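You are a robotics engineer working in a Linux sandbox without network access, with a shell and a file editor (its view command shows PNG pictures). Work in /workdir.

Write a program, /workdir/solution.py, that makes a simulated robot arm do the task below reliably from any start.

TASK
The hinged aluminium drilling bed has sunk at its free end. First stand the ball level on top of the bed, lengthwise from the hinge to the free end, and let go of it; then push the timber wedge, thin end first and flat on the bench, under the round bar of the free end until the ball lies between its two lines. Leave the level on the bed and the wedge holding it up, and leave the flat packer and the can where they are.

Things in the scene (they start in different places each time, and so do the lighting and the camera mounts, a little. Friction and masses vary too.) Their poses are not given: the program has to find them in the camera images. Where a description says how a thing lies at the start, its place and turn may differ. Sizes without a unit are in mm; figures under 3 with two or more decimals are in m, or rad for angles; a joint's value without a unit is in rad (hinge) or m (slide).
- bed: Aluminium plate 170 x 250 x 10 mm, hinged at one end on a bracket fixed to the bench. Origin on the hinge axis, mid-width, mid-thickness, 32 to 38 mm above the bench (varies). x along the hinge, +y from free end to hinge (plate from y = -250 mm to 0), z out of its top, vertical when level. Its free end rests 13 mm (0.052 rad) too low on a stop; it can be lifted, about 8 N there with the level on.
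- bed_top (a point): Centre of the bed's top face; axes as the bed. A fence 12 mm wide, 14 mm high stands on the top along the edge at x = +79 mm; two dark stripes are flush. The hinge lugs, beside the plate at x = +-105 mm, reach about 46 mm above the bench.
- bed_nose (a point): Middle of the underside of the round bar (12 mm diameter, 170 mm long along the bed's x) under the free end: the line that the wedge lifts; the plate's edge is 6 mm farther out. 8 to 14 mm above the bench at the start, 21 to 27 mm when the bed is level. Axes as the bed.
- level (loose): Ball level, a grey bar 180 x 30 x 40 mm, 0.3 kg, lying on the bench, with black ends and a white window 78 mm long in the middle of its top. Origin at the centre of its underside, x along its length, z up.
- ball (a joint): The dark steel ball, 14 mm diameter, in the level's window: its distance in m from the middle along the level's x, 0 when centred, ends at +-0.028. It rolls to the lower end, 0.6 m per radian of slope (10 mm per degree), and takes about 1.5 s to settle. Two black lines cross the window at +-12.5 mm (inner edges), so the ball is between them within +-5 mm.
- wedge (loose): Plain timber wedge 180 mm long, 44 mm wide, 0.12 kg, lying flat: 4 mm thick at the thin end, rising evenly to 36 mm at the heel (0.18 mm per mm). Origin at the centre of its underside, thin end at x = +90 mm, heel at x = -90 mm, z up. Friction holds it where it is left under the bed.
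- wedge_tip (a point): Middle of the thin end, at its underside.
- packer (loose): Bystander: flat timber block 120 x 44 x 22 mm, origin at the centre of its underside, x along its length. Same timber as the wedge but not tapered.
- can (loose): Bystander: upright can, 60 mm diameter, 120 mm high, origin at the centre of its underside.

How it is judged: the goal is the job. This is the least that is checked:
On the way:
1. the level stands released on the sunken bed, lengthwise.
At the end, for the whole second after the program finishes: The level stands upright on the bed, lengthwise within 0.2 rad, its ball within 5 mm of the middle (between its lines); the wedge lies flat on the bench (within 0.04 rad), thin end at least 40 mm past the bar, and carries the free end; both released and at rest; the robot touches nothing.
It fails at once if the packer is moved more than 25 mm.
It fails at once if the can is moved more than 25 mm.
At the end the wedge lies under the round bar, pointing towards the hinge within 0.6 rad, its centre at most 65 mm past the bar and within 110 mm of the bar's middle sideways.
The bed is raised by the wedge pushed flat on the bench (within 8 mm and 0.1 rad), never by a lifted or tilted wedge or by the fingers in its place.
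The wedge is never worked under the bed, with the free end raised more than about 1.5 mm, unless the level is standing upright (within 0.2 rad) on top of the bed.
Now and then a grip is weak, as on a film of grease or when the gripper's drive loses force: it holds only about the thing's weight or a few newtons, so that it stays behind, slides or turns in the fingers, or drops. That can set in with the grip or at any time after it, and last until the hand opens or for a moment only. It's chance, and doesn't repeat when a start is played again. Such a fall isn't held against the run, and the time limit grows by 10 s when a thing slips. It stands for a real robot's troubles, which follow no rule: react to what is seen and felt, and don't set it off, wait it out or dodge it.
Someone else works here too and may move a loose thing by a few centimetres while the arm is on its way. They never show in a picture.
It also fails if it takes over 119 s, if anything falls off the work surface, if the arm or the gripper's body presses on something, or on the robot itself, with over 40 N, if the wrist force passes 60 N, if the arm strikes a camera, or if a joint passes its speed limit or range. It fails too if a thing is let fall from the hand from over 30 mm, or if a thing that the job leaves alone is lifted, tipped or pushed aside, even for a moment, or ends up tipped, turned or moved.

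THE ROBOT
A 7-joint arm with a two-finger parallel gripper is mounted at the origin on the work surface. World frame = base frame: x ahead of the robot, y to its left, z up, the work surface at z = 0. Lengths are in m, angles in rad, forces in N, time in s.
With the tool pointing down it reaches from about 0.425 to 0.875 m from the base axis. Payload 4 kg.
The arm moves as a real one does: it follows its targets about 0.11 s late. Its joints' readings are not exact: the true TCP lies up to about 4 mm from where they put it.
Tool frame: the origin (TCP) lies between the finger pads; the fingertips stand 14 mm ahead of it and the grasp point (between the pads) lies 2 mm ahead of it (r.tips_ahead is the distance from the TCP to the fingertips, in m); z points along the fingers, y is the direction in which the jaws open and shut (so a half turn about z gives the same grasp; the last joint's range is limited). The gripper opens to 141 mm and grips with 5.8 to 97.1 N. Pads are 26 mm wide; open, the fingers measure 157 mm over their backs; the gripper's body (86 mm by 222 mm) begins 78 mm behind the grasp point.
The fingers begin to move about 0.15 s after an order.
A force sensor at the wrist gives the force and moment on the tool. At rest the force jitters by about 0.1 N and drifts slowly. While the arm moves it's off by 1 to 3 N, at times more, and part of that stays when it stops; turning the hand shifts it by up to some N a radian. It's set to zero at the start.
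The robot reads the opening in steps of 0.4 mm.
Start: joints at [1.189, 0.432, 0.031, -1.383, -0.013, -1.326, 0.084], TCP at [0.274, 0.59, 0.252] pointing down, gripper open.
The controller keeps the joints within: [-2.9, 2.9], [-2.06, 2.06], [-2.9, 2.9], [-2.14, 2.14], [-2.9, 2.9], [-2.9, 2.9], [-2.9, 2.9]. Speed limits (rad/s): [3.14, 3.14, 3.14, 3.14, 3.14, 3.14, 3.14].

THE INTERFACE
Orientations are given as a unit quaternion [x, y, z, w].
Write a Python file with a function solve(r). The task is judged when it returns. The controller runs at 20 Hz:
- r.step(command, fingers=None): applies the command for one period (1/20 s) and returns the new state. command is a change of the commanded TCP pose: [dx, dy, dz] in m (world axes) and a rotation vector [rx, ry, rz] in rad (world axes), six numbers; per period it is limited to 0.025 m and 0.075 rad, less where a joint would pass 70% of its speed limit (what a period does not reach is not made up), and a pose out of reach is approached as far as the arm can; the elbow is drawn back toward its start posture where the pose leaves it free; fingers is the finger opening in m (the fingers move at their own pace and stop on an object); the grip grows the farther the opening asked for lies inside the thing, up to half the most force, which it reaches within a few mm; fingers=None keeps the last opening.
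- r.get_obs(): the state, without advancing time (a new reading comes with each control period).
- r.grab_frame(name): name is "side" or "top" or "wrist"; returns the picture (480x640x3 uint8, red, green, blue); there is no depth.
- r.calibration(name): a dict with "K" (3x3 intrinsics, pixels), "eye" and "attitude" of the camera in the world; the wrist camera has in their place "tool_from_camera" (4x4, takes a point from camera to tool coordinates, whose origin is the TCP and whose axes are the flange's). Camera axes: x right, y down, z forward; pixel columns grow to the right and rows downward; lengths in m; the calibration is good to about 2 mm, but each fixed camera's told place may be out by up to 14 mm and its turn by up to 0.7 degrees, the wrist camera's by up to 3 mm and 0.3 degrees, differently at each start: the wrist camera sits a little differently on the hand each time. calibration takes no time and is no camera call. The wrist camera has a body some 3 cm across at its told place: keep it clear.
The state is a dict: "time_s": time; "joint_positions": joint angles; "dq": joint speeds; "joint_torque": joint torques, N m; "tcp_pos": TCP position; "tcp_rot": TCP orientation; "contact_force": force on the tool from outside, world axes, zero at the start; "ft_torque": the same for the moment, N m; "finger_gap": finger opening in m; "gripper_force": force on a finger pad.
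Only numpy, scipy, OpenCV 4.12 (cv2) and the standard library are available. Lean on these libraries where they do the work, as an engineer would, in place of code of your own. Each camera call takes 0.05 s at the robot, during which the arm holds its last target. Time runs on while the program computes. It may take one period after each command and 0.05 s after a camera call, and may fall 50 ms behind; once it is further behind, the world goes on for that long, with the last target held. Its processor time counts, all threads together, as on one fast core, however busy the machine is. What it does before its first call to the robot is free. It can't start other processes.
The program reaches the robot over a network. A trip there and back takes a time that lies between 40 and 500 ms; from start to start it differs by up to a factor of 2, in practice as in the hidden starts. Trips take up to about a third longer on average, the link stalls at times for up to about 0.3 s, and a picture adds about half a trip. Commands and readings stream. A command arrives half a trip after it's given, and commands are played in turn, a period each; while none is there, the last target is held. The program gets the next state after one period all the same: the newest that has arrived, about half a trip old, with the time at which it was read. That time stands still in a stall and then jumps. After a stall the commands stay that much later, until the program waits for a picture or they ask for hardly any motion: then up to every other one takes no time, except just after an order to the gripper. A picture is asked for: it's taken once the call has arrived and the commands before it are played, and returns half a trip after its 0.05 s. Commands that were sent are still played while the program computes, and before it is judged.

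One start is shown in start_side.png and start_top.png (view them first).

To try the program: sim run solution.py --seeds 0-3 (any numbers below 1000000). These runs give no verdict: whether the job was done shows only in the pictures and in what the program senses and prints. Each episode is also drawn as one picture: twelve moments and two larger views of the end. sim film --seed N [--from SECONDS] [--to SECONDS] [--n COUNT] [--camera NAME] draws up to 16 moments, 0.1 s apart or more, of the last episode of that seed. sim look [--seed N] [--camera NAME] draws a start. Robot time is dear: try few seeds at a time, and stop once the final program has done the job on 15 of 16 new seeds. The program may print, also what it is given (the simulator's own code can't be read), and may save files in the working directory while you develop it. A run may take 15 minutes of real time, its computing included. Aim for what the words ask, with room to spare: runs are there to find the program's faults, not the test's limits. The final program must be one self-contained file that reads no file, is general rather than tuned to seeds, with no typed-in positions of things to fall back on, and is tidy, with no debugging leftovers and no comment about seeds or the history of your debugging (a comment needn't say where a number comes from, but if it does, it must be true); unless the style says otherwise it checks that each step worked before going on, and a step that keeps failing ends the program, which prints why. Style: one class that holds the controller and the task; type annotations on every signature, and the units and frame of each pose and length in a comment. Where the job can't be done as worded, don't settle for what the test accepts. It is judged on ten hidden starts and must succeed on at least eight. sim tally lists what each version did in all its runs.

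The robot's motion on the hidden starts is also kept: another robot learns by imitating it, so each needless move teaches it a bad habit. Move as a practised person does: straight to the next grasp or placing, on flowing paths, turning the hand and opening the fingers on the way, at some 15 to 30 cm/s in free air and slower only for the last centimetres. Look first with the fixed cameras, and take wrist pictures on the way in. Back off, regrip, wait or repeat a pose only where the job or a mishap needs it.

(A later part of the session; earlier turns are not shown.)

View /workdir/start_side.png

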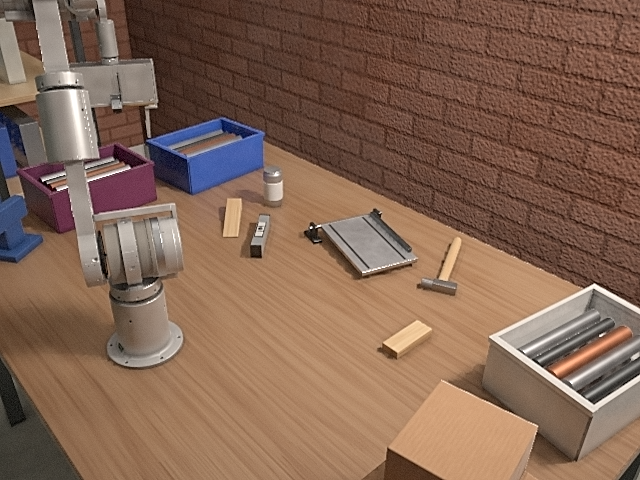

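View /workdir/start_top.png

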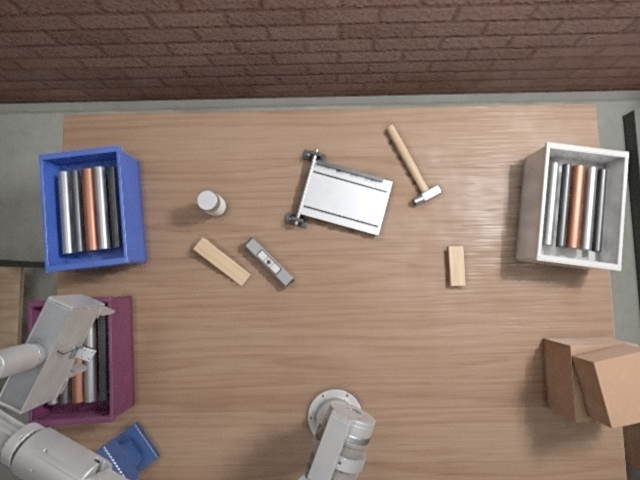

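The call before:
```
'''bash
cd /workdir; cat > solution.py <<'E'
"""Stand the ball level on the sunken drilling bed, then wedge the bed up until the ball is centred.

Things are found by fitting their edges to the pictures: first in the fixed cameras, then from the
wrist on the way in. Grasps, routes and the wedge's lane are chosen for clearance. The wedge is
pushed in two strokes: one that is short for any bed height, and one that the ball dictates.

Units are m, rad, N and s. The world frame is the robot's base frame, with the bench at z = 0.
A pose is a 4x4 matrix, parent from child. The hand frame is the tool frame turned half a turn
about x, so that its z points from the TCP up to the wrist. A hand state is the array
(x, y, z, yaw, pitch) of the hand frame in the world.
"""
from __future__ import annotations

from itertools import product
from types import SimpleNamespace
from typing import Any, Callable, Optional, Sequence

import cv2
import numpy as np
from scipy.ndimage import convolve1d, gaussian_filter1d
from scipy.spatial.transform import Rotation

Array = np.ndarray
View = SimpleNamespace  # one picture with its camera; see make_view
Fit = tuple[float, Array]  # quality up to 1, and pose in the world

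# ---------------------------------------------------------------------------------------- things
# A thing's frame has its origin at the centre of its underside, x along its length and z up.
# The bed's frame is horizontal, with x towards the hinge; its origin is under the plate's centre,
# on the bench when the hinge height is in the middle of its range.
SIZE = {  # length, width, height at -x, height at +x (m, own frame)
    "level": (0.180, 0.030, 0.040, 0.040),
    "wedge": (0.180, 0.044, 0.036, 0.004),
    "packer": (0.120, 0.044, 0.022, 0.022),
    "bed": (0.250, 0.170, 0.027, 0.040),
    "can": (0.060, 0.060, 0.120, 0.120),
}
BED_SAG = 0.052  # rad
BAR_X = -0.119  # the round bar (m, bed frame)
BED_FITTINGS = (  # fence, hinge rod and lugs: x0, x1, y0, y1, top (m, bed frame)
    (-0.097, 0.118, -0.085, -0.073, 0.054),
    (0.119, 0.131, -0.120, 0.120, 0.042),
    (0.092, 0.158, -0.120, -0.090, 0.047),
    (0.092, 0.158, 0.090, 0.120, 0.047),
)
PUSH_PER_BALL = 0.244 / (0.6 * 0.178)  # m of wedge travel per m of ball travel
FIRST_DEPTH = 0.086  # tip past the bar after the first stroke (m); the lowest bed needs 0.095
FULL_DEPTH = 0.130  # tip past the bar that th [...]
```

        distance = np.sqrt((np.maximum(out, 0) ** 2).sum(axis=1)) + np.minimum(out.max(axis=1), 0)
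        least = np.minimum(least, distance.min(axis=1, initial=1.0))
    return least


def crowding(room: Array | float, margin: float = MARGIN) -> Array:
    """Cost of having only room (m) where margin (m) is wanted; costs compare with seconds."""
    return (np.maximum(margin - room, 0) / 0.01) ** 2 + 10 * np.clip(1 - room / 0.005, 0, 1)


def strain(hands: Array) -> float:
    """Cost of hand poses (world) that near the limits of the arm's reach or of its last joint."""
    reach = np.linalg.norm(hands[:, :3, 3] + TCP_TO_WRIST * hands[:, :3, 2] - SHOULDER, axis=1)
    beyond = np.abs(reach - np.clip(reach, *WRIST_REACH)).max()
    twist = np.arctan2(hands[:, 1, 0], hands[:, 0, 0]) - np.arctan2(hands[:, 1, 3], hands[:, 0, 3])
    return float((beyond / 0.025) ** 2 + 50 * (np.cos(twist).min() < np.cos(WRIST_RANGE)))


def cheapest(options: Sequence[tuple[float, Any]], penalty: Callable[[Any], float]) -> Any:
    """Of (cost, option) pairs, the option whose cost plus penalty is least."""
    best, least = None, np.inf
    for cost, option in sorted(options, key=lambda pair: pair[0]):
        if cost >= least:
            break
        total = cost + penalty(option)
        if total < least:
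            best, least = option, total
    return best


def leg_times(states: Array, speeds: Array | float) -> Array:
    """Time (s) for each leg between hand states at speeds (m/s)."""
    legs = np.diff(states, axis=0)
    travel, turn = np.linalg.norm(legs[:, :3], axis=1), np.linalg.norm(legs[:, 3:], axis=1)
    return np.maximum(travel / speeds, turn / TURN_RATE) + 1e-6


def flow(states: Array, speeds: Array | float, blend: int = 10) -> Array:
    """One hand state per period through states, with starts, corners and stops eased over blend periods."""
    times = np.r_[0, np.cumsum(leg_times(states, speeds))]
    ticks = np.linspace(0, times[-1], int(np.ceil(times[-1] / PERIOD)) + 1)
    path = np.stack([np.interp(ticks, times, column) for column in states.T], axis=1)
    kernel = np.hanning(blend + 3)[1:-1]
    path = np.pad(path, ((blend // 2, blend // 2), (0, 0)), mode="edge")
    return convolve1d(path, kernel / kernel.sum(), axis=0, mode="nearest")[1:]


class BedLeveller:
    """The arm's controller and the task. A step that goes wrong raises RuntimeError."""

    def __init__(self, robot: Any) -> None:
        self.robot = robot
        self.obs: dict[str, Any] = robot.get_obs()
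        self.cameras = {name: robot.calibration(name) for name in ("top", "side", "wrist")}
        self.sent = self.hand()  # last commanded hand pose (m, world)
        self.opening = float(self.obs["finger_gap"])  # last commanded finger opening (m)
        self.poses: dict[str, Array] = {}  # things that are not in the hand (m, world)
        self.shapes = {name: top_points(name) for name in SIZE}  # m, own frames
        self.clutter = np.zeros((0, 3))  # m, world
        self.top_error = np.zeros(3)  # correction to the top camera's told place (m, world)
        self.wrist_error = np.zeros(3)  # correction to the wrist camera's place (m, world)
        self.aligned = False  # whether a wrist picture has tied the top camera to the arm
        self.held: Optional[str] = None
        self.in_hand = np.eye(4)  # the held thing's pose (m, hand frame)
        self.free_force = np.zeros(3)  # force reading without contact (N, world)
        self.level_placed = False
        self.done = False

    # ------------------------------------------------------------------------------------ motion
    def hand(self) -> Array:
        """The measured hand pose (m, world)."""
        return pose_from_quat(self.obs["tcp_pos"], self.obs["tcp_rot"]) @ HAND_FROM_TOOL

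    def send(self, hand: Array) -> None:
        """Command a hand pose (m, world) for one period."""
        turn = Rotation.from_matrix(hand[:3, :3] @ self.sent[:3, :3].T).as_rotvec()
        self.obs = self.robot.step(np.r_[hand[:3, 3] - self.sent[:3, 3], turn], self.opening)
        self.sent = hand

    def wait(self, seconds: float, until: Callable[[], bool] = lambda: False) -> bool:
        """Hold still for at most seconds; True if the condition came about."""
        for _ in range(round(seconds / PERIOD)):
            self.send(self.sent)
            if until():
                return True
        return False

    def grip_lost(self) -> bool:
        """Whether the fingers have closed past the thing that they should hold."""
        return self.held is not None and self.obs["finger_gap"] < SIZE[self.held][1] - 0.003

    def follow(self, path: Array, opening: Optional[float] = None, at: int = 0) -> None:
        """Play hand states, ordering a finger opening (m) at index at; stop on a slip or a bump."""
        usual = np.array(self.obs["contact_force"])
        for index, state in enumerate(path):
            if opening is not None and index >= at % len(path):
                self.opening = opening
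            stride = state - state_of(self.sent)
            self.send(hand_of(state))
            if self.grip_lost():
                name = self.held
                self.put_on_support(name, self.hand() @ self.in_hand)
                self.held = None
                for share in (0.75, 0.5, 0.25):
                    self.send(hand_of(state_of(self.sent) + share * stride))
                raise RuntimeError(f"the {name} slipped out of the fingers")
            jolt = self.obs["contact_force"] - usual
            usual += 0.05 * jolt
            if np.linalg.norm(jolt) > 20:
                self.give_way(jolt)
                raise RuntimeError("the hand met something on its way")

    def give_way(self, force: Array) -> None:
        """Draw the target back to where the hand was stopped, and 3 mm along the force (N, world)."""
        back = state_of(self.hand())
        back[:3] += 0.003 * force / np.linalg.norm(force)
        for state in flow(np.array([state_of(self.sent), back]), 0.4, blend=0):
            self.send(hand_of(state))

    def obstacles(self, *ignore: str) -> Array:
        """Points (m, world) on top of everything on the bench but the named things."""
        return np.vstack([self.clutter] + [apply(pose, self.shapes[name])
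                                           for name, pose in self.poses.items() if name not in ignore])

    def room(self, points: Array, hands: Array, opening: float) -> Array:
        """Clearance (m) to points (m, world) of the hand and its load, at hand poses (world)."""
        least = clearance(points, hands, [*BODY_BOXES, *finger_boxes(opening, opening)])
        if self.held:
            least = np.minimum(least, clearance(points, hands @ self.in_hand, [thing_box(self.held)]))
        return least

    def route(self, goal: Array, rise: float = 0.0, drop: float = 0.0, opening: Optional[float] = None,
              speed: float = CRUISE) -> Array:
        """The quickest clear path of hand states to a hand pose (world).

        It rises by at least rise (m) first, and comes down by at least drop (m) at the end.
        """
        start, end = state_of(self.sent), state_of(goal)
        points = self.obstacles()
        opening = max(self.opening, opening or 0.0)
        margin = MARGIN if self.aligned else MARGIN + 0.02
        shares = np.linspace(0, 1, 7)[:, None]
        sideways = np.array([start[1] - end[1], end[0] - start[0], 0, 0, 0])
        speeds = np.r_[min(speed, 0.2), np.full(6, speed), min(speed, APPROACH)]
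        options = []
        for more_rise, more_drop, bow in product((0, 0.025, 0.055, 0.1), (0, 0.025, 0.055, 0.1),
                                                 (0, -0.08, 0.08, -0.18, 0.18)):
            first = start + (0, 0, rise + more_rise, 0, 0)
            last = end + np.r_[(drop + more_drop) * goal[:3, 2], 0, 0]
            states = np.vstack([start, first + shares * (last - first) + bow * np.sin(np.pi * shares) * sideways, end])
            options.append((leg_times(states, speeds).sum() + 0.3 * abs(bow), states))

        def penalty(states: Array) -> float:
            """Cost of crowding and strain along the eased path through hand states."""
            hands = np.array([hand_of(state) for state in flow(states, speeds)[2::2]])
            return float(0.5 * crowding(self.room(points, hands, opening), margin).sum()) + strain(hands)

        return flow(cheapest(options, penalty), speeds)

    def touch_down(self, goal: Array, early: float = 0.003) -> None:
        """Lower the load to a hand pose (world), feeling for its support from early (m) above it."""
        self.free_force = np.array(self.obs["contact_force"])
        start, end = state_of(self.sent), state_of(goal)
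        above = end + (0, 0, early, 0, 0)
        over = above + (0, 0, max(0.6 * (start[2] - above[2]), 0), 0, 0)
        self.follow(flow(np.array([start, over, above]), 0.08, blend=6))
        for _ in range(round(4.0 / PERIOD)):
            height = self.obs["tcp_pos"][2]
            pressing = self.obs["contact_force"][2] - self.free_force[2]
            if pressing > (PRESS if height < end[2] + 0.002 else 14.0):  # a tilted load is pressed flat
                above[2] = height - 0.0007
                self.send(hand_of(above))
                return
            if height < end[2] - 0.007 or self.grip_lost():
                return  # a load in a weak grip gives way without pushing back
            # The arm is stiff and its readings are late: the target stays close to the last reading.
            above[2] = min(above[2], max(above[2] - 0.0005, height - 0.0028))
            self.send(hand_of(above))
        raise RuntimeError(f"the {self.held} did not come down on its support")

    def let_go(self) -> None:
        """Open the fingers round the load, which rests on its support."""
        name, width = self.held, SIZE[self.held][1]
        self.poses[name] = self.hand() @ self.in_hand
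        self.held = None
        self.opening = width + 0.026
        if not self.wait(2.0, lambda: self.obs["finger_gap"] > width + 0.002):
            raise RuntimeError("the fingers did not open")

    # ----------------------------------------------------------------------------------- looking
    def picture(self, name: str) -> View:
        """A view from the named camera; in the wrist camera's, the hand is blanked out."""
        if name == "wrist":
            self.wait(PERIOD)
        image = self.robot.grab_frame(name)
        self.obs = self.robot.get_obs()
        camera = self.cameras[name]
        if name != "wrist":
            eye = camera["eye"] + (self.top_error if name == "top" else 0)
            return make_view(image, camera["K"], pose_from_quat(eye, camera["attitude"]))
        hand = self.hand()
        astray = relative(self.sent, hand)
        if np.linalg.norm(astray[:3, 3]) > 0.008 or Rotation.from_matrix(astray[:3, :3]).magnitude() > 0.025:
            self.sent = hand  # what the controller could not reach is not made up
        pose = pose_of(self.wrist_error) @ hand @ HAND_FROM_TOOL @ camera["tool_from_camera"]
        view = make_view(image, camera["K"], pose)
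        view.seen[BODY_ROW:] = 0
        inner = self.obs["finger_gap"] / 2
        finger = np.vstack([patch(-0.015, 0.015, inner - 0.002, inner + 0.010, -0.016, 1.0),
                            patch(-0.015, 0.015, inner - 0.002, inner + 0.018, 0.070, 1.0)])
        carriage = patch(-0.02, 0.022, inner, inner + 0.06, 0.07, 1.0)
        return without(view, [apply(hand, part * (1, side, 1)) for part in (finger, carriage) for side in (-1, 1)])

    def survey(self) -> None:
        """Find everything with the fixed cameras."""
        top, side = self.picture("top"), self.picture("side")
        fits = {name: search_bench(top, name)[0] for name in ("bed", "level", "can")}
        fits["bed"] = orient_bed(top, fits["bed"][1])
        # Part of the wedge can pass for the packer, so the two are chosen as a pair that lies apart.
        pairs = [pair for pair in product(search_bench(top, "wedge"), search_bench(top, "packer"))
                 if np.linalg.norm(pair[0][1][:3, 3] - pair[1][1][:3, 3]) > 0.05]
        if not pairs:
            raise RuntimeError("the wedge and the packer cannot be told apart")
        fits["wedge"], fits["packer"] = max(pairs, key=lambda pair: pair[0][0] + pair[1][0])
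        for name, (quality, _) in fits.items():
            if quality < GOOD_FIT[name]:
                raise RuntimeError(f"the top camera does not show the {name}")
        self.poses = {name: pose for name, (_, pose) in fits.items()}
        self.poses["wedge"] = orient_wedge(top, side, self.poses["wedge"])
        self.clutter = find_clutter(top, side, self.poses)

    def shift_scene(self, shift: Array) -> None:
        """Correct the top camera, and all that it has placed, by a shift (m, world)."""
        self.top_error = self.top_error + shift
        self.clutter = self.clutter + shift
        self.poses = {name: pose_of(shift) @ pose for name, pose in self.poses.items()}

    def align(self, view: View) -> None:
        """Shift the scene to where a wrist view shows it; one thing that was moved is outvoted."""
        shifts = grid(0.033, 0.003)
        votes = np.zeros(len(shifts))
        for name, pose in self.poses.items():
            model = model_in_view(view, name, pose, 0.015)
            share = share_in_view(view, model, pose)
            if share > 0.05:
                votes += match(view, model, pose, shifts, 4) / np.sqrt(max(share, 0.2))
        self.shift_scene(shifts[np.argmax(votes)])
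        self.aligned = True

    def on_bed(self, x: float, y: float, yaw: float) -> Array:
        """Pose (world) of a thing that stands on the sunken bed at x, y (m) and yaw (bed frame)."""
        return self.poses["bed"] @ pose_of((x, y, top_height("bed", x)), 0, -BED_SAG) @ pose_of((0, 0, 0), yaw)

    def put_on_support(self, name: str, pose: Array) -> None:
        """Record a thing as lying on the bench or the bed, straight below a pose (world)."""
        local = relative(self.poses["bed"], pose)
        x, y, z = local[:3, 3]
        over_bed = abs(x) < SIZE["bed"][0] / 2 and abs(y) < SIZE["bed"][1] / 2 and z > 0.015
        self.poses[name] = self.on_bed(x, y, yaw_of(local)) if over_bed else pose_of((*pose[:2, 3], 0), yaw_of(pose))

    def sight(self, view: View, name: str, wide: bool = False) -> bool:
        """Update a thing's pose from a wrist view, near where it was or, if wide, all around."""
        pose = self.poses[name]
        if name == "wedge" and self.wedge_in_place():
            view = without(view, [apply(self.poses["bed"], top_outline("bed"))])
        if wide:
            turns = np.linspace(0, 2 * np.pi, 48, endpoint=False)[:24 if name == "level" else 48]
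            starts = [pose_of((*pose[:2, 3], z), yaw_of(pose)) for z in (0.0, 0.018, 0.034)]
            fits = [search(view, name, turned(start, turns), grid(0.13, 0.008), 0.008, ANY_SLOPE, sides=False)[0]
                    for start in starts]
        else:
            ways = (0, np.pi) if name == "wedge" else (0,)
            fits = [search(view, name, turned(pose, way + np.linspace(-0.32, 0.32, 9)), grid(0.055, 0.005), 0.005,
                           ANY_HEIGHT if name == "level" else FLAT, keep=2)[0] for way in ways]
        quality, pose = max(fits, key=lambda fit: fit[0])
        if quality < GOOD_FIT[name]:
            return False
        if abs(pose[2, 3]) < 0.008 and abs(pitch_of(pose)) < 0.06:  # it lies on the bench
            if name == "level":  # whose known height then shows the wrist camera's error
                self.wrist_error[2] -= pose[2, 3]
            pose = pose_of((*pose[:2, 3], 0), yaw_of(pose))
        self.poses[name] = pose
        return True

    def sight_load(self, view: View) -> Optional[Array]:
        """The pose (m, hand frame) in which a wrist view shows the load, if it is plain to see."""
        hand = self.hand()
        slides = np.linspace(-0.036, 0.036, 25)[:, None] * (hand @ self.in_hand)[:3, 0]
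        spread = (0.01, 0.005, 0.005, 0.02, 0.05)
        fits = [search(view, self.held, [hand @ pose_of((0, 0, -sink), 0, tilt) @ self.in_hand], slides, 0.003,
                       spread, keep=1)[0]
                for sink, tilt in ((0, 0), (0.012, 0), (0, -0.2), (0, 0.2), (0.012, -0.2), (0.012, 0.2))]
        best = max(fits, key=lambda fit: fit[0])
        quality, pose = fits[0] if fits[0][0] > best[0] - 0.05 else best
        return relative(hand, pose) if quality > GOOD_FIT[self.held] else None

    def read_level(self, camera: str) -> Optional[float]:
        """The ball's offset towards the hinge (m), if the camera shows the level lying as it should."""
        view = self.picture(camera)
        quality, pose = search(view, "level", turned(self.poses["level"], np.linspace(-0.24, 0.24, 7)),
                               grid(0.045, 0.004), 0.004, ANY_HEIGHT if camera == "wrist" else FLAT)[0]
        ball, likeness = find_ball(view, pose)
        if quality < 0.3 or likeness < 0.7 or not self.lengthwise_on_bed(pose):
            return None
        self.poses["level"] = pose
        return ball * np.sign(relative(self.poses["bed"], pose)[0, 0])

    def settled_ball(self, camera: str, pause: float) -> Optional[float]:
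        """As read_level, after a pause (s) and once the ball has stopped rolling."""
        self.wait(pause)
        before = self.read_level(camera)
        for _ in range(6):
            ball = self.read_level(camera)
            if ball is None or before is not None and abs(ball - before) < 0.0006:
                break
            before = ball
        return ball

    def lengthwise_on_bed(self, level: Array) -> bool:
        """Whether a level at this pose (world) stands on the bed's plate, along it."""
        local = relative(self.poses["bed"], level)
        x, y, z = local[:3, 3]
        return (abs(x) < 0.05 and -0.055 < y < 0.07 and abs(z - top_height("bed", x)) < 0.015
                and abs(local[1, 0]) < 0.15 and abs(local[2, 0]) < 0.1)

    def wedge_depth(self, wedge: Array) -> float:
        """How far (m) the tip of a wedge at this pose (world) is past the bar, along the wedge."""
        local = relative(self.poses["bed"], wedge)
        return float((local[0, 3] - BAR_X + 0.022 * abs(local[1, 0])) / local[0, 0] + 0.09)

    def wedge_in_place(self) -> bool:
        """Whether the wedge lies on the bench with its tip under the bar, towards the hinge."""
        wedge = self.poses["wedge"]
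        local = relative(self.poses["bed"], wedge)
        if local[0, 0] < np.cos(0.52) or wedge[2, 3] > 0.008:
            return False
        depth = self.wedge_depth(wedge)
        return -0.02 < depth < 0.16 and abs(local[1, 3] + (0.09 - depth) * local[1, 0]) < 0.075

    # ---------------------------------------------------------------------------------- planning
    def plan_lane(self) -> tuple[Array, Array]:
        """Poses (world) of the wedge before the push and at its deepest, clear of the other things."""
        points = self.obstacles("bed", "level", "wedge")
        options = []
        for y, yaw, gap in product(np.linspace(-0.06, 0.06, 9), np.linspace(-0.42, 0.42, 13), (0.02, 0.014)):
            crossing = self.poses["bed"] @ pose_of((BAR_X, y, -self.poses["bed"][2, 3]), yaw)
            back = gap / np.cos(yaw) + 0.022 * abs(np.tan(yaw))
            lane = np.array([crossing @ pose_of((depth - 0.09, 0, 0)) for depth in (-back, 0.05, FULL_DEPTH)])
            options.append((4 * abs(y) + 1.5 * abs(yaw) + 50 * (0.02 - gap), lane))

        def penalty(lane: Array) -> float:
            """Cost of crowding and strain with the wedge at these poses (world), held by its heel."""
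            hands = lane @ pose_of((-0.07, 0, 0.022))
            room = min(clearance(points, lane, [thing_box("wedge")]).min(),
                       clearance(points, hands, [*BODY_BOXES, *finger_boxes(0.044, 0.07)]).min())
            return float(crowding(room, 0.025)) + strain(hands)

        lane = cheapest(options, penalty)
        return lane[0], lane[-1]

    def plan_grasp(self, name: str, ends: Sequence[Array]) -> tuple[Array, float]:
        """Hand pose (world) and finger opening (m) to take a thing to one of the poses ends (world)."""
        thing, width = self.poses[name], SIZE[name][1]
        points, yaw = self.obstacles(name), state_of(self.sent)[3]
        if name == "level":
            height, places = 0.026, [(5 * abs(x), x) for x in np.linspace(-0.06, 0.06, 7)]
        else:  # the heel has to stay clear of the bed; a hold farther forward means a second grip
            height, places = 0.022, [(0.0, -0.071), (0.3, -0.062), (3.0, -0.04), (3.2, -0.02), (3.4, 0.0)]
        options = []
        for (cost, x), lean, way in product(places, np.linspace(-0.6, 0.6, 9), (np.eye(4), HALF_TURN)):
            grip = pose_of((x, 0, height + 0.006 * abs(lean)), 0, lean) @ way  # thing's frame
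            heading = state_of(thing @ grip)[3]
            onward, end = min(((abs(state_of(end @ grip)[3] - heading), end @ grip) for end in ends),
                              key=lambda pair: pair[0])
            cost += abs(lean) + 0.4 * abs(heading - yaw) + 0.5 * onward
            options += [(cost + 4 * (0.07 - spare), (thing @ grip, width + spare, end))
                        for spare in (0.07, 0.05, 0.034, 0.02)]

        def room(hand: Array, opening: float) -> float:
            """Clearance (m) on the last stretch down to a hand pose (world) at an opening (m)."""
            hands = np.array([hand @ pose_of((0, 0, back)) for back in (0, 0.05)])
            return float(clearance(points, hands, [*BODY_BOXES, *finger_boxes(width, opening)]).min())

        def penalty(option: tuple[Array, float, Array]) -> float:
            """Cost of a grasp: hand pose, opening (m) and hand pose at the end (world)."""
            hand, opening, end = option
            at_end = clearance(points, end[None], [*BODY_BOXES, *finger_boxes(width, width)])[0]
            return float(crowding(room(hand, opening)) + min(crowding(at_end, 0.008), 3.0)
                         + strain(np.array([hand, end])))

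        hand, opening, _ = cheapest(options, penalty)
        if room(hand, opening) < 0.002:
            raise RuntimeError(f"there is no room for the hand at the {name}")
        return hand, opening

    def look_from(self, name: str, grasp: Array, opening: float, back: float) -> View:
        """Go to at least back (m) short of a grasp (hand pose, world) and take a wrist picture."""
        centre = relative(grasp, self.poses[name])[0, 3]
        ahead = np.clip(centre - 0.035, -0.045, 0.045)  # the camera sits ahead of the fingers
        points = self.obstacles(name)
        margin = MARGIN if self.aligned else MARGIN + 0.02
        goal = cheapest([(10 * more, grasp @ pose_of((ahead, 0, back + more))) for more in (0, 0.025, 0.05, 0.08)],
                        lambda hand: float(crowding(self.room(points, hand[None], opening)[0], margin)))
        self.leave_for(goal, opening)
        return self.picture("wrist")

    def leave_for(self, goal: Array, opening: float) -> None:
        """Take the empty hand to a hand pose (world), setting the opening (m) once it is up."""
        start = self.sent[2, 3]
        low = self.room(self.obstacles(), self.sent[None], 0.0)[0] < 0.01 or start < 0.06
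        path = self.route(goal, rise=0.05 * low, opening=opening)
        self.follow(path, opening, at=int(np.argmax(path[:, 2] > start + 0.035)) if low else 0)

    # -------------------------------------------------------------------------------------- task
    def approach(self, name: str, ends: Sequence[Array]) -> None:
        """Bring the open hand over a thing bound for one of the poses ends (world), and sight it."""
        grasp, opening = self.plan_grasp(name, ends)
        view = self.look_from(name, grasp, opening, 0.075)
        if not self.aligned:
            self.align(view)
        if not self.sight(view, name):
            view = self.look_from(name, grasp, opening, 0.2)
            if not self.sight(view, name, wide=True):
                quality, pose = search_bench(self.picture("top"), name)[0]
                if quality > GOOD_FIT[name] + 0.1:
                    self.poses[name] = pose
                raise RuntimeError(f"the {name} is not lying upright under the hand")
        can = self.poses["can"]
        if share_in_view(view, edge_model("can", 0.01), can) > 0.6:
            quality, can = search(view, "can", [can], grid(0.04, 0.004), 0.004, keep=1)[0]
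            if quality > GOOD_FIT["can"]:
                self.poses["can"] = can

    def grasp(self, name: str, ends: Sequence[Array]) -> None:
        """Take hold of a thing that has been sighted and is bound for one of the poses ends (world)."""
        hand, self.opening = self.plan_grasp(name, ends)
        width = SIZE[name][1]
        path = self.route(hand, drop=0.04, speed=APPROACH)
        self.follow(path, width - 0.006, at=-5)
        firm = self.wait(1.4, lambda: self.obs["gripper_force"] > 25 or self.obs["finger_gap"] < width - 0.004)
        if not firm or abs(self.obs["finger_gap"] - width) > 0.003:
            self.opening = width + 0.026
            self.wait(0.4)
            raise RuntimeError(f"the fingers got no firm hold of the {name}")
        local = relative(self.hand(), self.poses.pop(name))  # the jaws have centred and squared it
        self.in_hand = pose_of((local[0, 3], 0, local[2, 3]), 0 if local[0, 0] > 0 else np.pi, pitch_of(local))
        self.held = name

    def hand_for(self, thing: Array) -> Array:
        """The hand pose (world) that puts the load at a pose (world)."""
        return thing @ np.linalg.inv(self.in_hand)

    def level_spots(self) -> list[Array]:
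        """The level's two possible poses on the bed (world), end for end."""
        return [self.on_bed(0.0, 0.005, yaw) for yaw in (0, np.pi)]

    def place_level(self) -> None:
        """Stand the level lengthwise on the bed and let go of it."""
        self.approach("level", self.level_spots())
        if not self.lengthwise_on_bed(self.poses["level"]):
            self.grasp("level", self.level_spots())
            yaw = state_of(self.sent)[3]
            hands = [self.hand_for(spot) for spot in self.level_spots()]
            way = int(np.argmin([abs(state_of(hand)[3] - yaw) + strain(hand[None]) for hand in hands]))
            onward = pose_of(0.008 * hands[way][:3, 0] * (1, 1, 0))  # brings the bed's end into view
            self.follow(self.route(pose_of((0, 0, 0.025)) @ onward @ hands[way], rise=0.03))

            view = self.picture("wrist")
            seen = self.sight_load(view)
            if seen is None:
                raise RuntimeError("the level has shifted in the fingers")
            self.in_hand = seen
            view = without(view, [apply(self.hand() @ seen, corners("level"))])
            quality, bed = search(view, "bed", [self.poses["bed"]], grid(0.033, 0.003), 0.003,
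                                  (0.005, 0.01, 0.005, 0.03, 0), keep=2)[0]
            if quality < GOOD_FIT["bed"]:
                raise RuntimeError("the wrist camera does not show the bed")
            self.shift_scene((bed - self.poses["bed"])[:3, 3] * (1, 1, 0))
            self.poses["bed"] = bed

            self.touch_down(onward @ self.hand_for(self.level_spots()[way]))
            self.let_go()
        self.level_placed = True

    def bring_wedge(self, start: Array) -> None:
        """Carry the held wedge to a pose on the bench (world) and set it down there."""
        self.follow(self.route(pose_of((0, 0, 0.035)) @ self.hand_for(start), rise=0.03))
        seen = self.sight_load(self.picture("wrist"))
        early = 0.012
        if seen is not None:
            early = 0.003 + max(self.in_hand[2, 3] - (seen @ relative(self.in_hand, np.eye(4)) @ self.in_hand)[2, 3], 0)
            pivot = relative(seen, np.eye(4))[:3, 3]  # the TCP (m, wedge frame)
            grip = np.linalg.inv(self.in_hand)
            early = 0.003 + max(pivot[2] - grip[2, 3] - 0.002, 0)
            grip[0, 3] = pivot[0]
            self.in_hand = np.linalg.inv(grip)
        self.touch_down(self.hand_for(start), early)

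    def slide(self, distance: float) -> None:
        """Slide the held wedge along its length by distance (m), pressing it lightly on the bench."""
        start = state_of(self.sent)
        along = (self.sent @ self.in_hand)[:3, 0] * (1, 1, 0)
        along /= np.linalg.norm(along)
        points = self.obstacles()
        while distance > 0.001 and clearance(points, (pose_of(distance * along) @ self.sent)[None],
                                             [*BODY_BOXES, *finger_boxes(0.044, 0.044)])[0] < 0.006:
            distance -= 0.002
        lift = 0.0  # m
        for state in flow(np.array([start, start + np.r_[distance * along, 0, 0]]), PUSH, blend=6):
            force = self.obs["contact_force"] - self.free_force
            if np.linalg.norm(force) > 38:
                self.give_way(force)
                raise RuntimeError("the wedge has jammed")
            lift = np.clip(lift + 6e-6 * (force[2] - PRESS), -0.002, 0.003)
            self.send(hand_of(state + (0, 0, lift, 0, 0)))
            if self.grip_lost():
                raise RuntimeError("the wedge slipped out of the fingers")

    def push_wedge(self, ball: float) -> None:
        """Push the held wedge until the ball, last seen at ball (m towards the hinge), is centred."""
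        first = FIRST_DEPTH - self.wedge_depth(self.hand() @ self.in_hand)
        for _ in range(5):
            blind = ball < -0.026 and first > 0.01  # the ball is still at the end of its window
            self.slide(first if blind else -ball * PUSH_PER_BALL)
            first, before = 0.0, ball
            ball = self.settled_ball("top", 0.7)
            if ball is None or abs(ball) < BALL_AIM:
                return
            if abs(ball) > abs(before) - 0.001:
                if blind:
                    continue
                raise RuntimeError("the wedge does not follow the fingers")
        raise RuntimeError("the ball does not come to the middle")

    def check_ball(self, pause: float) -> float:
        """The ball's offset towards the hinge (m): from the top camera, or else from the wrist."""
        ball = self.settled_ball("top", pause) if pause else self.read_level("top")
        if ball is None:
            level = self.poses["level"]
            above = [way @ pose_of((-0.035, 0, 0.11)) for way in turned(level, (0, np.pi))]
            yaw = state_of(self.sent)[3]
            self.leave_for(min(above, key=lambda hand: abs(state_of(hand)[3] - yaw) + strain(hand[None])), self.opening)
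            ball = self.settled_ball("wrist", 0.0)
        if ball is None:
            self.level_placed = False
            raise RuntimeError("the level is not standing lengthwise on the bed")
        return ball

    def wedge_bed(self) -> None:
        """Drive the wedge under the bed until the ball is centred, and let go of it."""
        start, deepest = self.plan_lane()
        self.approach("wedge", [self.poses["wedge"] if self.wedge_in_place() else deepest])
        ball = self.check_ball(0.0)
        in_place = self.wedge_in_place()
        if not in_place or abs(ball) > BALL_LIMIT:
            self.free_force = np.array(self.obs["contact_force"])
            if in_place:
                stroke = min(-ball * PUSH_PER_BALL, FULL_DEPTH - self.wedge_depth(self.poses["wedge"]))
                deepest = self.poses["wedge"] @ pose_of((stroke, 0, 0))
            self.grasp("wedge", [deepest])
            if not in_place:
                self.bring_wedge(start)
            self.push_wedge(ball)
            self.let_go()
            self.withdraw()
            ball = self.check_ball(PERIOD)
        if abs(ball) > BALL_LIMIT:
            raise RuntimeError(f"the ball rests {1000 * ball:.0f} mm off the middle")
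        self.done = True

    def withdraw(self) -> None:
        """Lift the open hand clear of what it has let go."""
        self.follow(flow(np.array([state_of(self.sent), state_of(self.sent @ pose_of((0, 0, 0.07)))]), 0.2))

    def free_hand(self) -> None:
        """After a mishap, set down what the hand still holds."""
        name = self.held
        if name is None:
            return
        load = self.hand() @ self.in_hand
        self.put_on_support(name, load)
        rest = self.poses.pop(name)
        if load[2, 3] - rest[2, 3] > 0.006 and not self.grip_lost():
            self.touch_down(self.hand_for(rest), min(load[2, 3] - rest[2, 3], 0.015))
        self.let_go()

    def run(self) -> None:
        """Do the job, trying each step again after a mishap, up to a limit."""
        failures: dict[str, int] = {}
        while not self.done:
            step = self.survey if not self.poses else self.wedge_bed if self.level_placed else self.place_level
            try:
                self.free_hand()
                step()
            except RuntimeError as trouble:
                failures[step.__name__] = failures.get(step.__name__, 0) + 1
                print(f"{self.obs['time_s']:.1f} s, {step.__name__}: {trouble}")
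                if failures[step.__name__] > 4 or self.obs["time_s"] > 100:
                    print(f"Giving up: {step.__name__} keeps failing, last because {trouble}.")
                    return
        print(f"Done after {self.obs['time_s']:.1f} s: the ball lies between its lines.")


def solve(r: Any) -> None:
    """Entry point; r is the robot's interface."""
    BedLeveller(r).run()
E
cat > hook.py <<'E'

# ---------------- development hooks
import pickle, time, os
LOG={'pics':[],'steps':[],'ev':[]}
_B=BedLeveller
def _f(p): return None if p is None else np.round([*(p[:3,3]*1000),np.degrees(yaw_of(p)),np.degrees(pitch_of(p))],1).tolist()
class Rec:
    def __init__(s,r): s.r=r
    def __getattr__(s,n): return getattr(s.r,n)
    def grab_frame(s,n):
        s.im=s.r.grab_frame(n); return s.im
class Dev(_B):
    phase=''
    def say(s,*a): LOG['ev'].append(f"{s.obs['time_s']:6.2f} "+' '.join(str(x) for x in a))
    def send(s,h):
        _B.send(s,h); LOG['steps'].append(dict(s.obs,cmd=state_of(h),op=s.opening,phase=s.phase,held=s.held))
    def picture(s,n):
        v=_B.picture(s,n)
        LOG['pics'].append(dict(n=n,im=s.robot.im,obs=s.obs,proj=v.projection,eye=v.eye,focal=v.focal,seen=v.seen>0,before=dict(s.poses),held=s.held,in_hand=s.in_hand,hand=s.hand(),fits=[]))
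        s.say('pic',len(LOG['pics'])-1,n,'err',np.round((s.hand()-s.sent)[:3,3]*1000,1)); return v
def _wrap(n,show):
    def w(s,*a,**k):
        ph=s.phase; s.phase=n; t=time.process_time()
        try: out=getattr(_B,n)(s,*a,**k)
        finally: s.phase=ph
        s.say(n,show(s,a,out),f'cpu {time.process_time()-t:.2f}'); return out
    setattr(Dev,n,w)
_wrap('survey',lambda s,a,o:{n:_f(p) for n,p in s.poses.items()})
_wrap('align',lambda s,a,o:np.round(s.top_error*1000,1))
_wrap('shift_scene',lambda s,a,o:np.round(a[0]*1000,1))
def _moved(s,n):
    return _f(relative(LOG['pics'][-1]['before'][n],s.poses[n]))
_wrap('sight',lambda s,a,o:(a[1],o,_f(s.poses[a[1]]),'moved',_moved(s,a[1]),'werr',round(float(s.wrist_error[2])*1000,1),LOG['pics'][-1]['fits'].append((a[1],s.poses[a[1]]))))
_wrap('sight_load',lambda s,a,o:(_f(s.in_hand),_f(o),o is not None and LOG['pics'][-1]['fits'].append((s.held,s.hand()@o))))
_wrap('plan_grasp',lambda s,a,o:(a[0],_f(relative(s.poses[a[0]],o[0])),round(o[1],3)))
_wrap('plan_lane',lambda s,a,o:_f(relative(s.poses['bed'],o[0])))
_wrap('route',lambda s,a,o:(len(o),'zmax',round(o[:,2].max(),3),'room',round(float(s.room(s.obstacles(),np.array([hand_of(x) for x in o]),s.opening).min()),3)))
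_wrap('touch_down',lambda s,a,o:('z-goal',round(float(s.obs['tcp_pos'][2]-a[0][2,3])*1000,1),a[1:],np.round(s.obs['contact_force']-s.free_force,1),'bedz',round(s.poses['bed'][2,3]*1000,1)))
_wrap('read_level',lambda s,a,o:(None if o is None else round(float(o)*1000,2),LOG['pics'][-1]['fits'].append(('level',s.poses['level']))))
_wrap('slide',lambda s,a,o:(round(a[0]*1000,1),'depth',round(s.wedge_depth(s.sent@s.in_hand)*1000,1),np.round(s.obs['contact_force']-s.free_force,1)))
_wrap('grasp',lambda s,a,o:(s.obs['finger_gap'],round(s.obs['gripper_force'],1)))
_wrap('let_go',lambda s,a,o:'')
_search=search
def search(view,name,*a,**k):
    o=_search(view,name,*a,**k)
    if LOG['pics']: LOG['pics'][-1].setdefault('q',[]).append((name,round(o[0][0],2),o[0][1]))
    return o
_fb=find_ball
def find_ball(v,p):
    o=_fb(v,p); LOG['pics'][-1].setdefault('q',[]).append(('ball',round(o[1],2),p)); return o
def solve(r):
    d=Dev(Rec(r))
    try:
        d.run()
        if VERIFY and d.done:
            d.say('VERIFY')
            above=[w@pose_of((-0.06,0,0.15)) for w in turned(d.poses['level'],(0,np.pi))]
            d.leave_for(min(above,key=lambda h:abs(state_of(h)[3]-state_of(d.sent)[3])),0.14)
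            b=d.read_level('wrist'); print('wrist check of ball, mm:',None if b is None else round(b*1000,2))
    finally:
        LOG['cal']=d.cameras; LOG['clutter']=d.clutter; LOG['poses']=d.poses
        name='/workdir/data/r_%d.pkl'%(int(LOG['pics'][0]['im'].astype(int).sum())%1000000)
        pickle.dump(LOG,open(name,'wb')); print(name)
E
cat > go.sh <<'E'
#!/bin/bash
# usage: go.sh SEEDS [VERIFY] [extra hook]
cd /workdir; (cat solution.py hook.py; echo "VERIFY=${2:-0}"; [ -n "$3" ] && cat $3) > dev.py
sim run dev.py --seeds $1 > last.txt 2>&1; cat last.txt
python3 - <<'P'
import re,os
s=None
for l in open('/workdir/last.txt'):
    m=re.match(r'seed (\d+):',l)
    if m: s=m.group(1)
    m=re.search(r'/workdir/data/r_\d+.pkl',l)
    if m: os.replace(m.group(0),f'/workdir/data/seed{s}.pkl')
P
E
chmod +x go.sh
cat > ev.py <<'E'
import pickle,sys
for s in sys.argv[1:]:
    L=pickle.load(open(f'data/seed{s}.pkl','rb'));print('== seed',s)
    for e in L['ev']:
        if ' pic ' in e: e+='  '+str([q[:2] for q in L['pics'][int(e.split()[2])].get('q',[])])
        print(e.replace('np.float64',''))
E
cat > show.py <<'E'
import pickle,sys
from solution import *
def view_of(p):
    v=make_view(p['im'],np.eye(3),np.eye(4));v.projection=p['proj'];v.eye=p['eye'];v.focal=p['focal'];v.seen=p['seen'].astype('f');return v
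def draw(im,v,name,pose,col):
    for q in edge_pixels(v,model_in_view(v,name,pose,0.006),pose)[0]:
        if np.abs(q).max()<2000: cv2.circle(im,tuple(q.round().astype(int)),1 if v.eye[2]<.6 else 0,col,-1)
if __name__=='__main__':
  out=[]
  for s in sys.argv[1:]:
    s,_,idx=s.partition(':')
    L=pickle.load(open(f'data/seed{s}.pkl','rb'))
    for k,p in enumerate(L['pics']):
        if (str(k) not in idx.split(',')) if idx else p['n']!='wrist': continue
        v=view_of(p);im=p['im'][...,::-1].copy();im[~p['seen']]//=2
        for n,x in (p['before'] or L['pics'][2]['before']).items(): draw(im,v,n,x,(255,0,0))
        for n,x in p['fits']: draw(im,v,n,x,(0,0,255))
        for n,q,x in p.get('q',[]):
            if n in('bed','can'): draw(im,v,n,x,(0,200,0))
        if k<2:
            for q in project(v,L['clutter']): cv2.circle(im,tuple(q.round().astype(int)),1,(0,255,255),-1)
        cv2.putText(im,f'{s}:{k}',(5,470),0,0.7,(0,255,0),2);out.append(im)
  w=2 if len(out)<=6 else 3
  while len(out)%w: out.append(out[0]*0)
  cv2.imwrite('m.png',np.vstack([np.hstack(out[i:i+w]) for i in range(0,len(out),w)]))
E
./go.sh 0 1; python3 ev.py 0; python3 show.py 0
```

```text
seed 0: ran (87.09 s, 2.84 s of it while the program computed)
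  peaks (forces smoothed over 0.04 s; joint_speed as a share of its limit): {'wrist_N': 14.92, 'joint_speed': 0.49}
  printed:
    30.4 s, wedge_bed: the level is not standing lengthwise on the bed
    47.1 s, wedge_bed: the ball rests -13 mm off the middle
    59.8 s, wedge_bed: the ball rests -10 mm off the middle
    72.3 s, wedge_bed: the ball rests -9 mm off the middle
    85.5 s, wedge_bed: the ball rests -7 mm off the middle
    Giving up: wedge_bed keeps failing, last because the ball rests -7 mm off the middle.
    /workdir/data/r_911892.pkl
seed 0 drawn, picture: /workdir/pics/film_6_0.png
1 run
== seed 0
  0.22 pic 0 top err [0. 0. 0.]  []
  0.56 pic 1 side err [0.  0.1 0.1]  [('bed', 0.86), ('level', 0.81), ('can', 0.75), ('wedge', 0.63), ('packer', 0.63), ('wedge', 0.63), ('wedge', 0.41), ('wedge', 0.57), ('wedge', 0.14)]
  0.56 survey {'bed': [633.5, -38.7, 0.0, 61.2, -0.0], 'level': [444.3, 117.9, 0.0, -10.0, -0.0], 'can': [566.6, 237.4, 0.0, 0.2, -0.0], 'wedge': [530.1, 334.6, 0.0, 13.9, -0.0], 'packer': [437.1, -330.0, 0.0, 176.3, -0.0]} cpu 1.55
  0.56 plan_grasp ('level', [0.0, 0.0, 26.0, -0.0, -0.0], 0.1) cpu 0.02
  0.56 route (48, 'zmax', (0.252), 'room', 0.062) cpu 0.02
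  3.77 pic 2 wrist err [ 1.5 -1.6  0.7]  [('level', 0.83)]
  3.77 shift_scene [-9.  3. -0.] cpu 0.00
  3.77 align [-9.  3.  0.] cpu 0.16
  3.77 sight ('level', True, [435.2, 119.2, 0.0, -9.6, 0.0], 'moved', [-9.2, -0.3, 0.0, 0.4, -0.0], 'werr', -1.7, None) cpu 0.23
  3.77 plan_grasp ('level', [-0.0, 0.0, 26.0, 0.0, -0.0], 0.1) cpu 0.02
  3.77 route (22, 'zmax', (0.101), 'room', 0.035) cpu 0.01
  5.62 grasp (0.029644999999999998, 48.5) cpu 0.08
  5.62 route (37, 'zmax', (0.085), 'room', 0.022) cpu 0.04
  7.88 pic 3 wrist err [-0.6 -1.5  1. ]  [('level', 0.59), ('level', 0.33), ('level', 0.46), ('level', 0.49), ('level', 0.46), ('level', 0.35), ('bed', 0.69)]
  7.88 sight_load ([-1.8, 0.0, -26.5, 0.0, -0.1], [-1.4, 0.3, -28.8, 0.2, 0.3], None) cpu 0.32
  7.88 shift_scene [ 4.3  1.5 -0. ] cpu 0.00
  9.77 touch_down ('z-goal', -0.8, (), array([-0.5, -0.5,  0.9]), 'bedz', (-3.9)) cpu 0.05
 10.25 let_go  cpu 0.01
 10.25 plan_lane [-231.1, -70.9, 3.9, 20.1, -0.0] cpu 0.11
 10.25 plan_grasp ('wedge', [-71.0, -0.0, 22.0, -0.0, -0.0], 0.114) cpu 0.10
 10.25 route (46, 'zmax', (0.106), 'room', 0.009) cpu 0.18
 12.97 pic 4 wrist err [ 0.6 -0.1  1.8]  [('wedge', 0.64), ('wedge', 0.36), ('can', 0.25)]
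 12.97 sight ('wedge', True, [517.2, 334.0, 0.0, 14.3, 0.0], 'moved', [-9.2, -2.9, 0.0, 0.4, -0.0], 'werr', -1.7, None) cpu 0.12
 13.36 pic 5 top err [ 1.3 -1.6  0.4]  [('level', 0.4), ('ball', 0.73)]
 13.36 read_level (29.0, None) cpu 0.10
 13.36 plan_grasp ('wedge', [-71.0, 0.0, 22.0, 0.0, -0.0], 0.114) cpu 0.09
 13.36 route (23, 'zmax', (0.097), 'room', 0.02) cpu 0.01
 15.21 grasp (0.04389, 48.5) cpu 0.15
 15.21 route (87, 'zmax', (0.157), 'room', 0.01) cpu 0.38
 20.01 pic 6 wrist err [ 1.1 -2.3  0.7]  [('wedge', 0.62), ('wedge', 0.55), ('wedge', 0.45), ('wedge', 0.38), ('wedge', 0.53), ('wedge', 0.3)]
 20.01 sight_load ([70.0, 0.0, -22.4, 0.0, -0.1], [72.6, -0.1, -21.9, 0.3, 0.2], None) cpu 0.34
 21.99 touch_down ('z-goal', -0.1, (0.003,), array([-0.1, -0.7,  6.7]), 'bedz', (-3.9)) cpu 0.05
 23.44 slide ((-66.3), 'depth', -87.5, array([0.1, 3.1, 8.4])) cpu 0.04
 24.66 pic 7 top err [ 3.9  5.8 -0.4]  [('level', 0.52), ('ball', 0.48)]
 24.66 read_level (None, None) cpu 0.19
 25.00 pic 8 top err [ 3.9  5.8 -0.4]  [('level', 0.52), ('ball', 0.47)]
 25.00 read_level (None, None) cpu 0.17
 25.45 let_go  cpu 0.01
 26.88 pic 9 top err [3.7 2.1 0. ]  [('level', 0.53), ('ball', 0.52)]
 26.88 read_level (None, None) cpu 0.12
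 27.32 pic 10 top err [ 0.8 -2.2  0.2]  [('level', 0.52), ('ball', 0.48)]
 27.32 read_level (None, None) cpu 0.10
 27.32 route (40, 'zmax', (0.137), 'room', 0.044) cpu 0.02
 29.90 pic 11 wrist err [ 1.4 -2.7  0.8]  [('level', 0.29), ('ball', 0.64)]
 29.90 read_level (None, None) cpu 0.30
 30.43 pic 12 wrist err [ 1.2 -1.9  0.5]  [('level', 0.29), ('ball', 0.65)]
 30.43 read_level (None, None) cpu 0.14
 30.43 plan_grasp ('level', [-0.0, 0.0, 26.0, 0.0, -0.0], 0.1) cpu 0.19
 30.43 route (11, 'zmax', (0.137), 'room', 0.051) cpu 0.01
 31.42 pic 13 wrist err [ 1.4 -0.8  0.7]  [('level', 0.47)]
 31.42 sight ('level', True, [630.2, -26.6, 31.7, 62.4, -2.9], 'moved', [-30.1, -39.5, 4.0, 1.4, -0.0], 'werr', -1.7, None) cpu 0.06
 31.42 plan_lane [-231.1, -70.9, 3.9, 20.1, -0.0] cpu 0.06
 31.42 plan_grasp ('wedge', [-71.0, -0.0, 22.0, -0.0, -0.0], 0.114) cpu 0.14
 31.42 route (37, 'zmax', (0.128), 'room', 0.042) cpu 0.02
 33.87 pic 14 wrist err [ 3.5  2.2 -0.1]  [('wedge', 0.66), ('wedge', 0.44)]
 33.87 sight ('wedge', True, [577.9, -328.5, 0.0, 83.4, 0.0], 'moved', [2.7, -1.9, -0.0, 0.8, 0.1], 'werr', -1.7, None) cpu 0.10
 34.17 pic 15 top err [ 1.9 -0.7  0.3]  [('level', 0.34), ('ball', 0.99)]
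 34.17 read_level (-28.5, None) cpu 0.13
 34.17 plan_grasp ('wedge', [-71.0, 0.0, 22.0, 0.0, -0.0], 0.114) cpu 0.15
 34.17 route (22, 'zmax', (0.097), 'room', 0.03) cpu 0.01
 36.10 grasp (0.04389, 48.2) cpu 0.21
 36.10 route (18, 'zmax', (0.058), 'room', 0.019) cpu 0.01
 37.38 pic 16 wrist err [1.7 0.2 0.3]  [('wedge', 0.52), ('wedge', 0.54), ('wedge', 0.52), ('wedge', 0.33), ('wedge', 0.45), ('wedge', 0.29)]
 37.38 sight_load ([72.5, 0.0, -22.5, 0.0, -0.1], [72.6, 1.3, -22.2, 1.3, -0.3], None) cpu 0.29
 39.58 touch_down ('z-goal', -1.5, (0.003,), array([-0.9,  1. ,  6.3]), 'bedz', (-3.9)) cpu 0.05
 41.73 slide (108.5, 'depth', 87.2, array([-3.2, -9.9,  7.6])) cpu 0.06
 42.77 pic 17 top err [ -4.2 -17.   -1.1]  [('level', 0.36), ('ball', 0.6)]
 42.77 read_level (None, None) cpu 0.11
 43.07 pic 18 top err [ -4.2 -17.   -1.1]  [('level', 0.36), ('ball', 0.54)]
 43.07 read_level (None, None) cpu 0.11
 43.46 let_go  cpu 0.01
 44.77 pic 19 top err [ 1.4 -0.3  0.1]  [('level', 0.36), ('ball', 0.49)]
 44.77 read_level (None, None) cpu 0.09
 45.08 pic 20 top err [ 1.6 -0.4  0.2]  [('level', 0.36), ('ball', 0.49)]
 45.08 read_level (None, None) cpu 0.10
 45.08 route (24, 'zmax', (0.14), 'room', 0.041) cpu 0.01
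 46.71 pic 21 wrist err [ 1.3 -0.1  0.4]  [('level', 0.5), ('ball', 0.97)]
 46.71 read_level (-12.75, None) cpu 0.12
 47.09 pic 22 wrist err [ 1.1 -1.8  0.4]  [('level', 0.5), ('ball', 0.97)]
 47.09 read_level (-12.75, None) cpu 0.17
 47.09 plan_lane [-231.1, -70.9, 3.9, 20.1, -0.0] cpu 0.12
 47.09 plan_grasp ('wedge', [-71.0, -0.0, 22.0, -0.0, 0.0], 0.078) cpu 0.01
 47.09 route (23, 'zmax', (0.14), 'room', 0.036) cpu 0.01
 48.68 pic 23 wrist err [ 2.  -2.7  2.4]  [('wedge', 0.63), ('wedge', 0.45)]
 48.68 sight ('wedge', True, [591.8, -181.9, 0.0, 82.4, 0.0], 'moved', [-0.9, 1.6, 2.6, 0.7, -0.9], 'werr', -1.7, None) cpu 0.31
 49.07 pic 24 top err [ 1.5 -1.2  0.5]  [('level', 0.36), ('ball', 0.64)]
 49.07 read_level (None, None) cpu 0.11
 49.07 route (22, 'zmax', (0.142), 'room', 0.038) cpu 0.02
 50.58 pic 25 wrist err [ 0.4  0.2 -1.7]  [('level', 0.5), ('ball', 0.97)]
 50.58 read_level (-12.25, None) cpu 0.20
 51.09 pic 26 wrist err [ 1.1 -2.1  0.3]  [('level', 0.5), ('ball', 0.98)]
 51.09 read_level (-12.25, None) cpu 0.16
 51.09 plan_grasp ('wedge', [-71.0, 0.0, 22.0, 0.0, -0.0], 0.078) cpu 0.01
 51.09 route (44, 'zmax', (0.142), 'room', 0.016) cpu 0.01
 53.74 grasp (0.04389, 48.5) cpu 0.10
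 54.53 slide ((28.0), 'depth', 95.1, array([ -3.1, -10.2,   9.9])) cpu 0.03
 55.57 pic 27 top err [ -3.2 -20.1   0.2]  [('level', 0.36), ('ball', 0.55)]
 55.57 read_level (None, None) cpu 0.12
 55.87 pic 28 top err [ -3.2 -20.    0.2]  [('level', 0.36), ('ball', 0.51)]
 55.87 read_level (None, None) cpu 0.11
 56.23 let_go  cpu 0.01
 57.50 pic 29 top err [ 1.5 -0.3  0. ]  [('level', 0.36), ('ball', 0.55)]
 57.50 read_level (None, None) cpu 0.11
 57.80 pic 30 top err [ 1.7 -0.2  0.1]  [('level', 0.36), ('ball', 0.59)]
 57.80 read_level (None, None) cpu 0.11
 57.80 route (23, 'zmax', (0.143), 'room', 0.038) cpu 0.01
 59.35 pic 31 wrist err [ 1.2 -0.3  0.3]  [('level', 0.52), ('ball', 0.97)]
 59.35 read_level (-9.75, None) cpu 0.24
 59.77 pic 32 wrist err [ 1.1 -1.7  0.3]  [('level', 0.47), ('ball', 0.97)]
 59.77 read_level (-9.75, None) cpu 0.14
 59.77 plan_lane [-231.1, -70.9, 3.9, 20.1, -0.0] cpu 0.11
 59.77 plan_grasp ('wedge', [-71.0, 0.0, 22.0, -0.0, 0.0], 0.078) cpu 0.02
 59.77 route (22, 'zmax', (0.143), 'room', 0.037) cpu 0.01
 61.36 pic 33 wrist err [ 1.8 -2.9  2.2]  [('wedge', 0.6), ('wedge', 0.45)]
 61.36 sight ('wedge', True, [592.3, -174.8, 0.0, 82.1, 0.0], 'moved', [0.3, 1.2, 1.3, 0.6, -1.0], 'werr', -1.7, None) cpu 0.14
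 61.71 pic 34 top err [ 1.5 -1.3  0.5]  [('level', 0.36), ('ball', 0.66)]
 61.71 read_level (None, None) cpu 0.08
 61.71 route (22, 'zmax', (0.143), 'room', 0.038) cpu 0.01
 63.22 pic 35 wrist err [ 0.4  0.5 -1.7]  [('level', 0.49), ('ball', 0.97)]
 63.22 read_level (-9.75, None) cpu 0.30
 63.60 pic 36 wrist err [ 1.1 -1.9  0.2]  [('level', 0.49), ('ball', 0.97)]
 63.60 read_level (-9.25, None) cpu 0.14
 63.60 plan_grasp ('wedge', [-71.0, 0.0, 22.0, 0.0, -0.0], 0.078) cpu 0.02
 63.60 route (43, 'zmax', (0.143), 'room', 0.017) cpu 0.02
 66.28 grasp (0.04389, 48.5) cpu 0.10
 66.97 slide ((21.1), 'depth', 95.6, array([-2.7, -2.1, 10.5])) cpu 0.02
 68.03 pic 37 top err [ -2.8 -19.    0.4]  [('level', 0.34), ('ball', 0.98)]
 68.03 read_level (-10.75, None) cpu 0.08
 68.30 pic 38 top err [ -2.8 -19.    0.4]  [('level', 0.36), ('ball', 0.57)]
 68.30 read_level (None, None) cpu 0.09
 68.71 let_go  cpu 0.01
 69.99 pic 39 top err [ 2.2  1.8 -0. ]  [('level', 0.36), ('ball', 0.56)]
 69.99 read_level (None, None) cpu 0.12
 70.28 pic 40 top err [ 1.5 -0.7  0.1]  [('level', 0.36), ('ball', 0.56)]
 70.28 read_level (None, None) cpu 0.05
 70.28 route (24, 'zmax', (0.144), 'room', 0.038) cpu 0.00
 71.90 pic 41 wrist err [ 1.1 -1.5  0.4]  [('level', 0.5), ('ball', 0.97)]
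 71.90 read_level (-9.0, None) cpu 0.15
 72.33 pic 42 wrist err [ 1.1 -1.7  0.4]  [('level', 0.5), ('ball', 0.97)]
 72.33 read_level (-9.25, None) cpu 0.09
 72.33 plan_lane [-231.1, -70.9, 3.9, 20.1, -0.0] cpu 0.05
 72.33 plan_grasp ('wedge', [-71.0, 0.0, 22.0, -0.0, 0.0], 0.078) cpu 0.01
 72.33 route (22, 'zmax', (0.143), 'room', 0.037) cpu 0.00
 73.91 pic 43 wrist err [ 1.5 -3.5  2.1]  [('wedge', 0.61), ('wedge', 0.36)]
 73.91 sight ('wedge', True, [592.8, -173.6, 0.0, 81.5, 0.0], 'moved', [-0.3, 0.7, 1.3, 0.4, -0.9], 'werr', -1.7, None) cpu 0.09
 74.28 pic 44 top err [ 1.5 -1.5  0.5]  [('level', 0.36), ('ball', 0.65)]
 74.28 read_level (None, None) cpu 0.09
 74.28 route (22, 'zmax', (0.143), 'room', 0.037) cpu 0.01
 75.93 pic 45 wrist err [ 0.4  0.4 -1.5]  [('level', 0.49), ('ball', 0.97)]
 75.93 read_level (-9.0, None) cpu 0.12
 76.35 pic 46 wrist err [ 1.1 -2.   0.3]  [('level', 0.48), ('ball', 0.98)]
 76.35 read_level (-9.25, None) cpu 0.12
 76.35 plan_grasp ('wedge', [-71.0, 0.0, 22.0, 0.0, -0.0], 0.078) cpu 0.01
 76.35 route (43, 'zmax', (0.143), 'room', 0.017) cpu 0.02
 79.17 grasp (0.04389, 48.6) cpu 0.08
 79.88 slide ((21.1), 'depth', 97.4, array([-2.7, -3.6,  8.2])) cpu 0.01
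 80.94 pic 47 top err [ -2.4 -16.8   0.4]  [('level', 0.33), ('ball', 0.98)]
 80.94 read_level (-8.75, None) cpu 0.12
 81.33 pic 48 top err [ -2.4 -16.8   0.4]  [('level', 0.36), ('ball', 0.59)]
 81.33 read_level (None, None) cpu 0.11
 81.83 let_go  cpu 0.01
 83.13 pic 49 top err [2.1 1.5 0. ]  [('level', 0.36), ('ball', 0.53)]
 83.13 read_level (None, None) cpu 0.06
 83.47 pic 50 top err [ 1.2 -1.6  0.2]  [('level', 0.36), ('ball', 0.56)]
 83.47 read_level (None, None) cpu 0.08
 83.47 route (24, 'zmax', (0.144), 'room', 0.038) cpu 0.00
 85.06 pic 51 wrist err [ 1.1 -1.1  0.4]  [('level', 0.5), ('ball', 0.98)]
 85.06 read_level (-7.25, None) cpu 0.24
 85.52 pic 52 wrist err [ 1.2 -2.3  0.5]  [('level', 0.51), ('ball', 0.98)]
 85.52 read_level (-7.25, None) cpu 0.12
```

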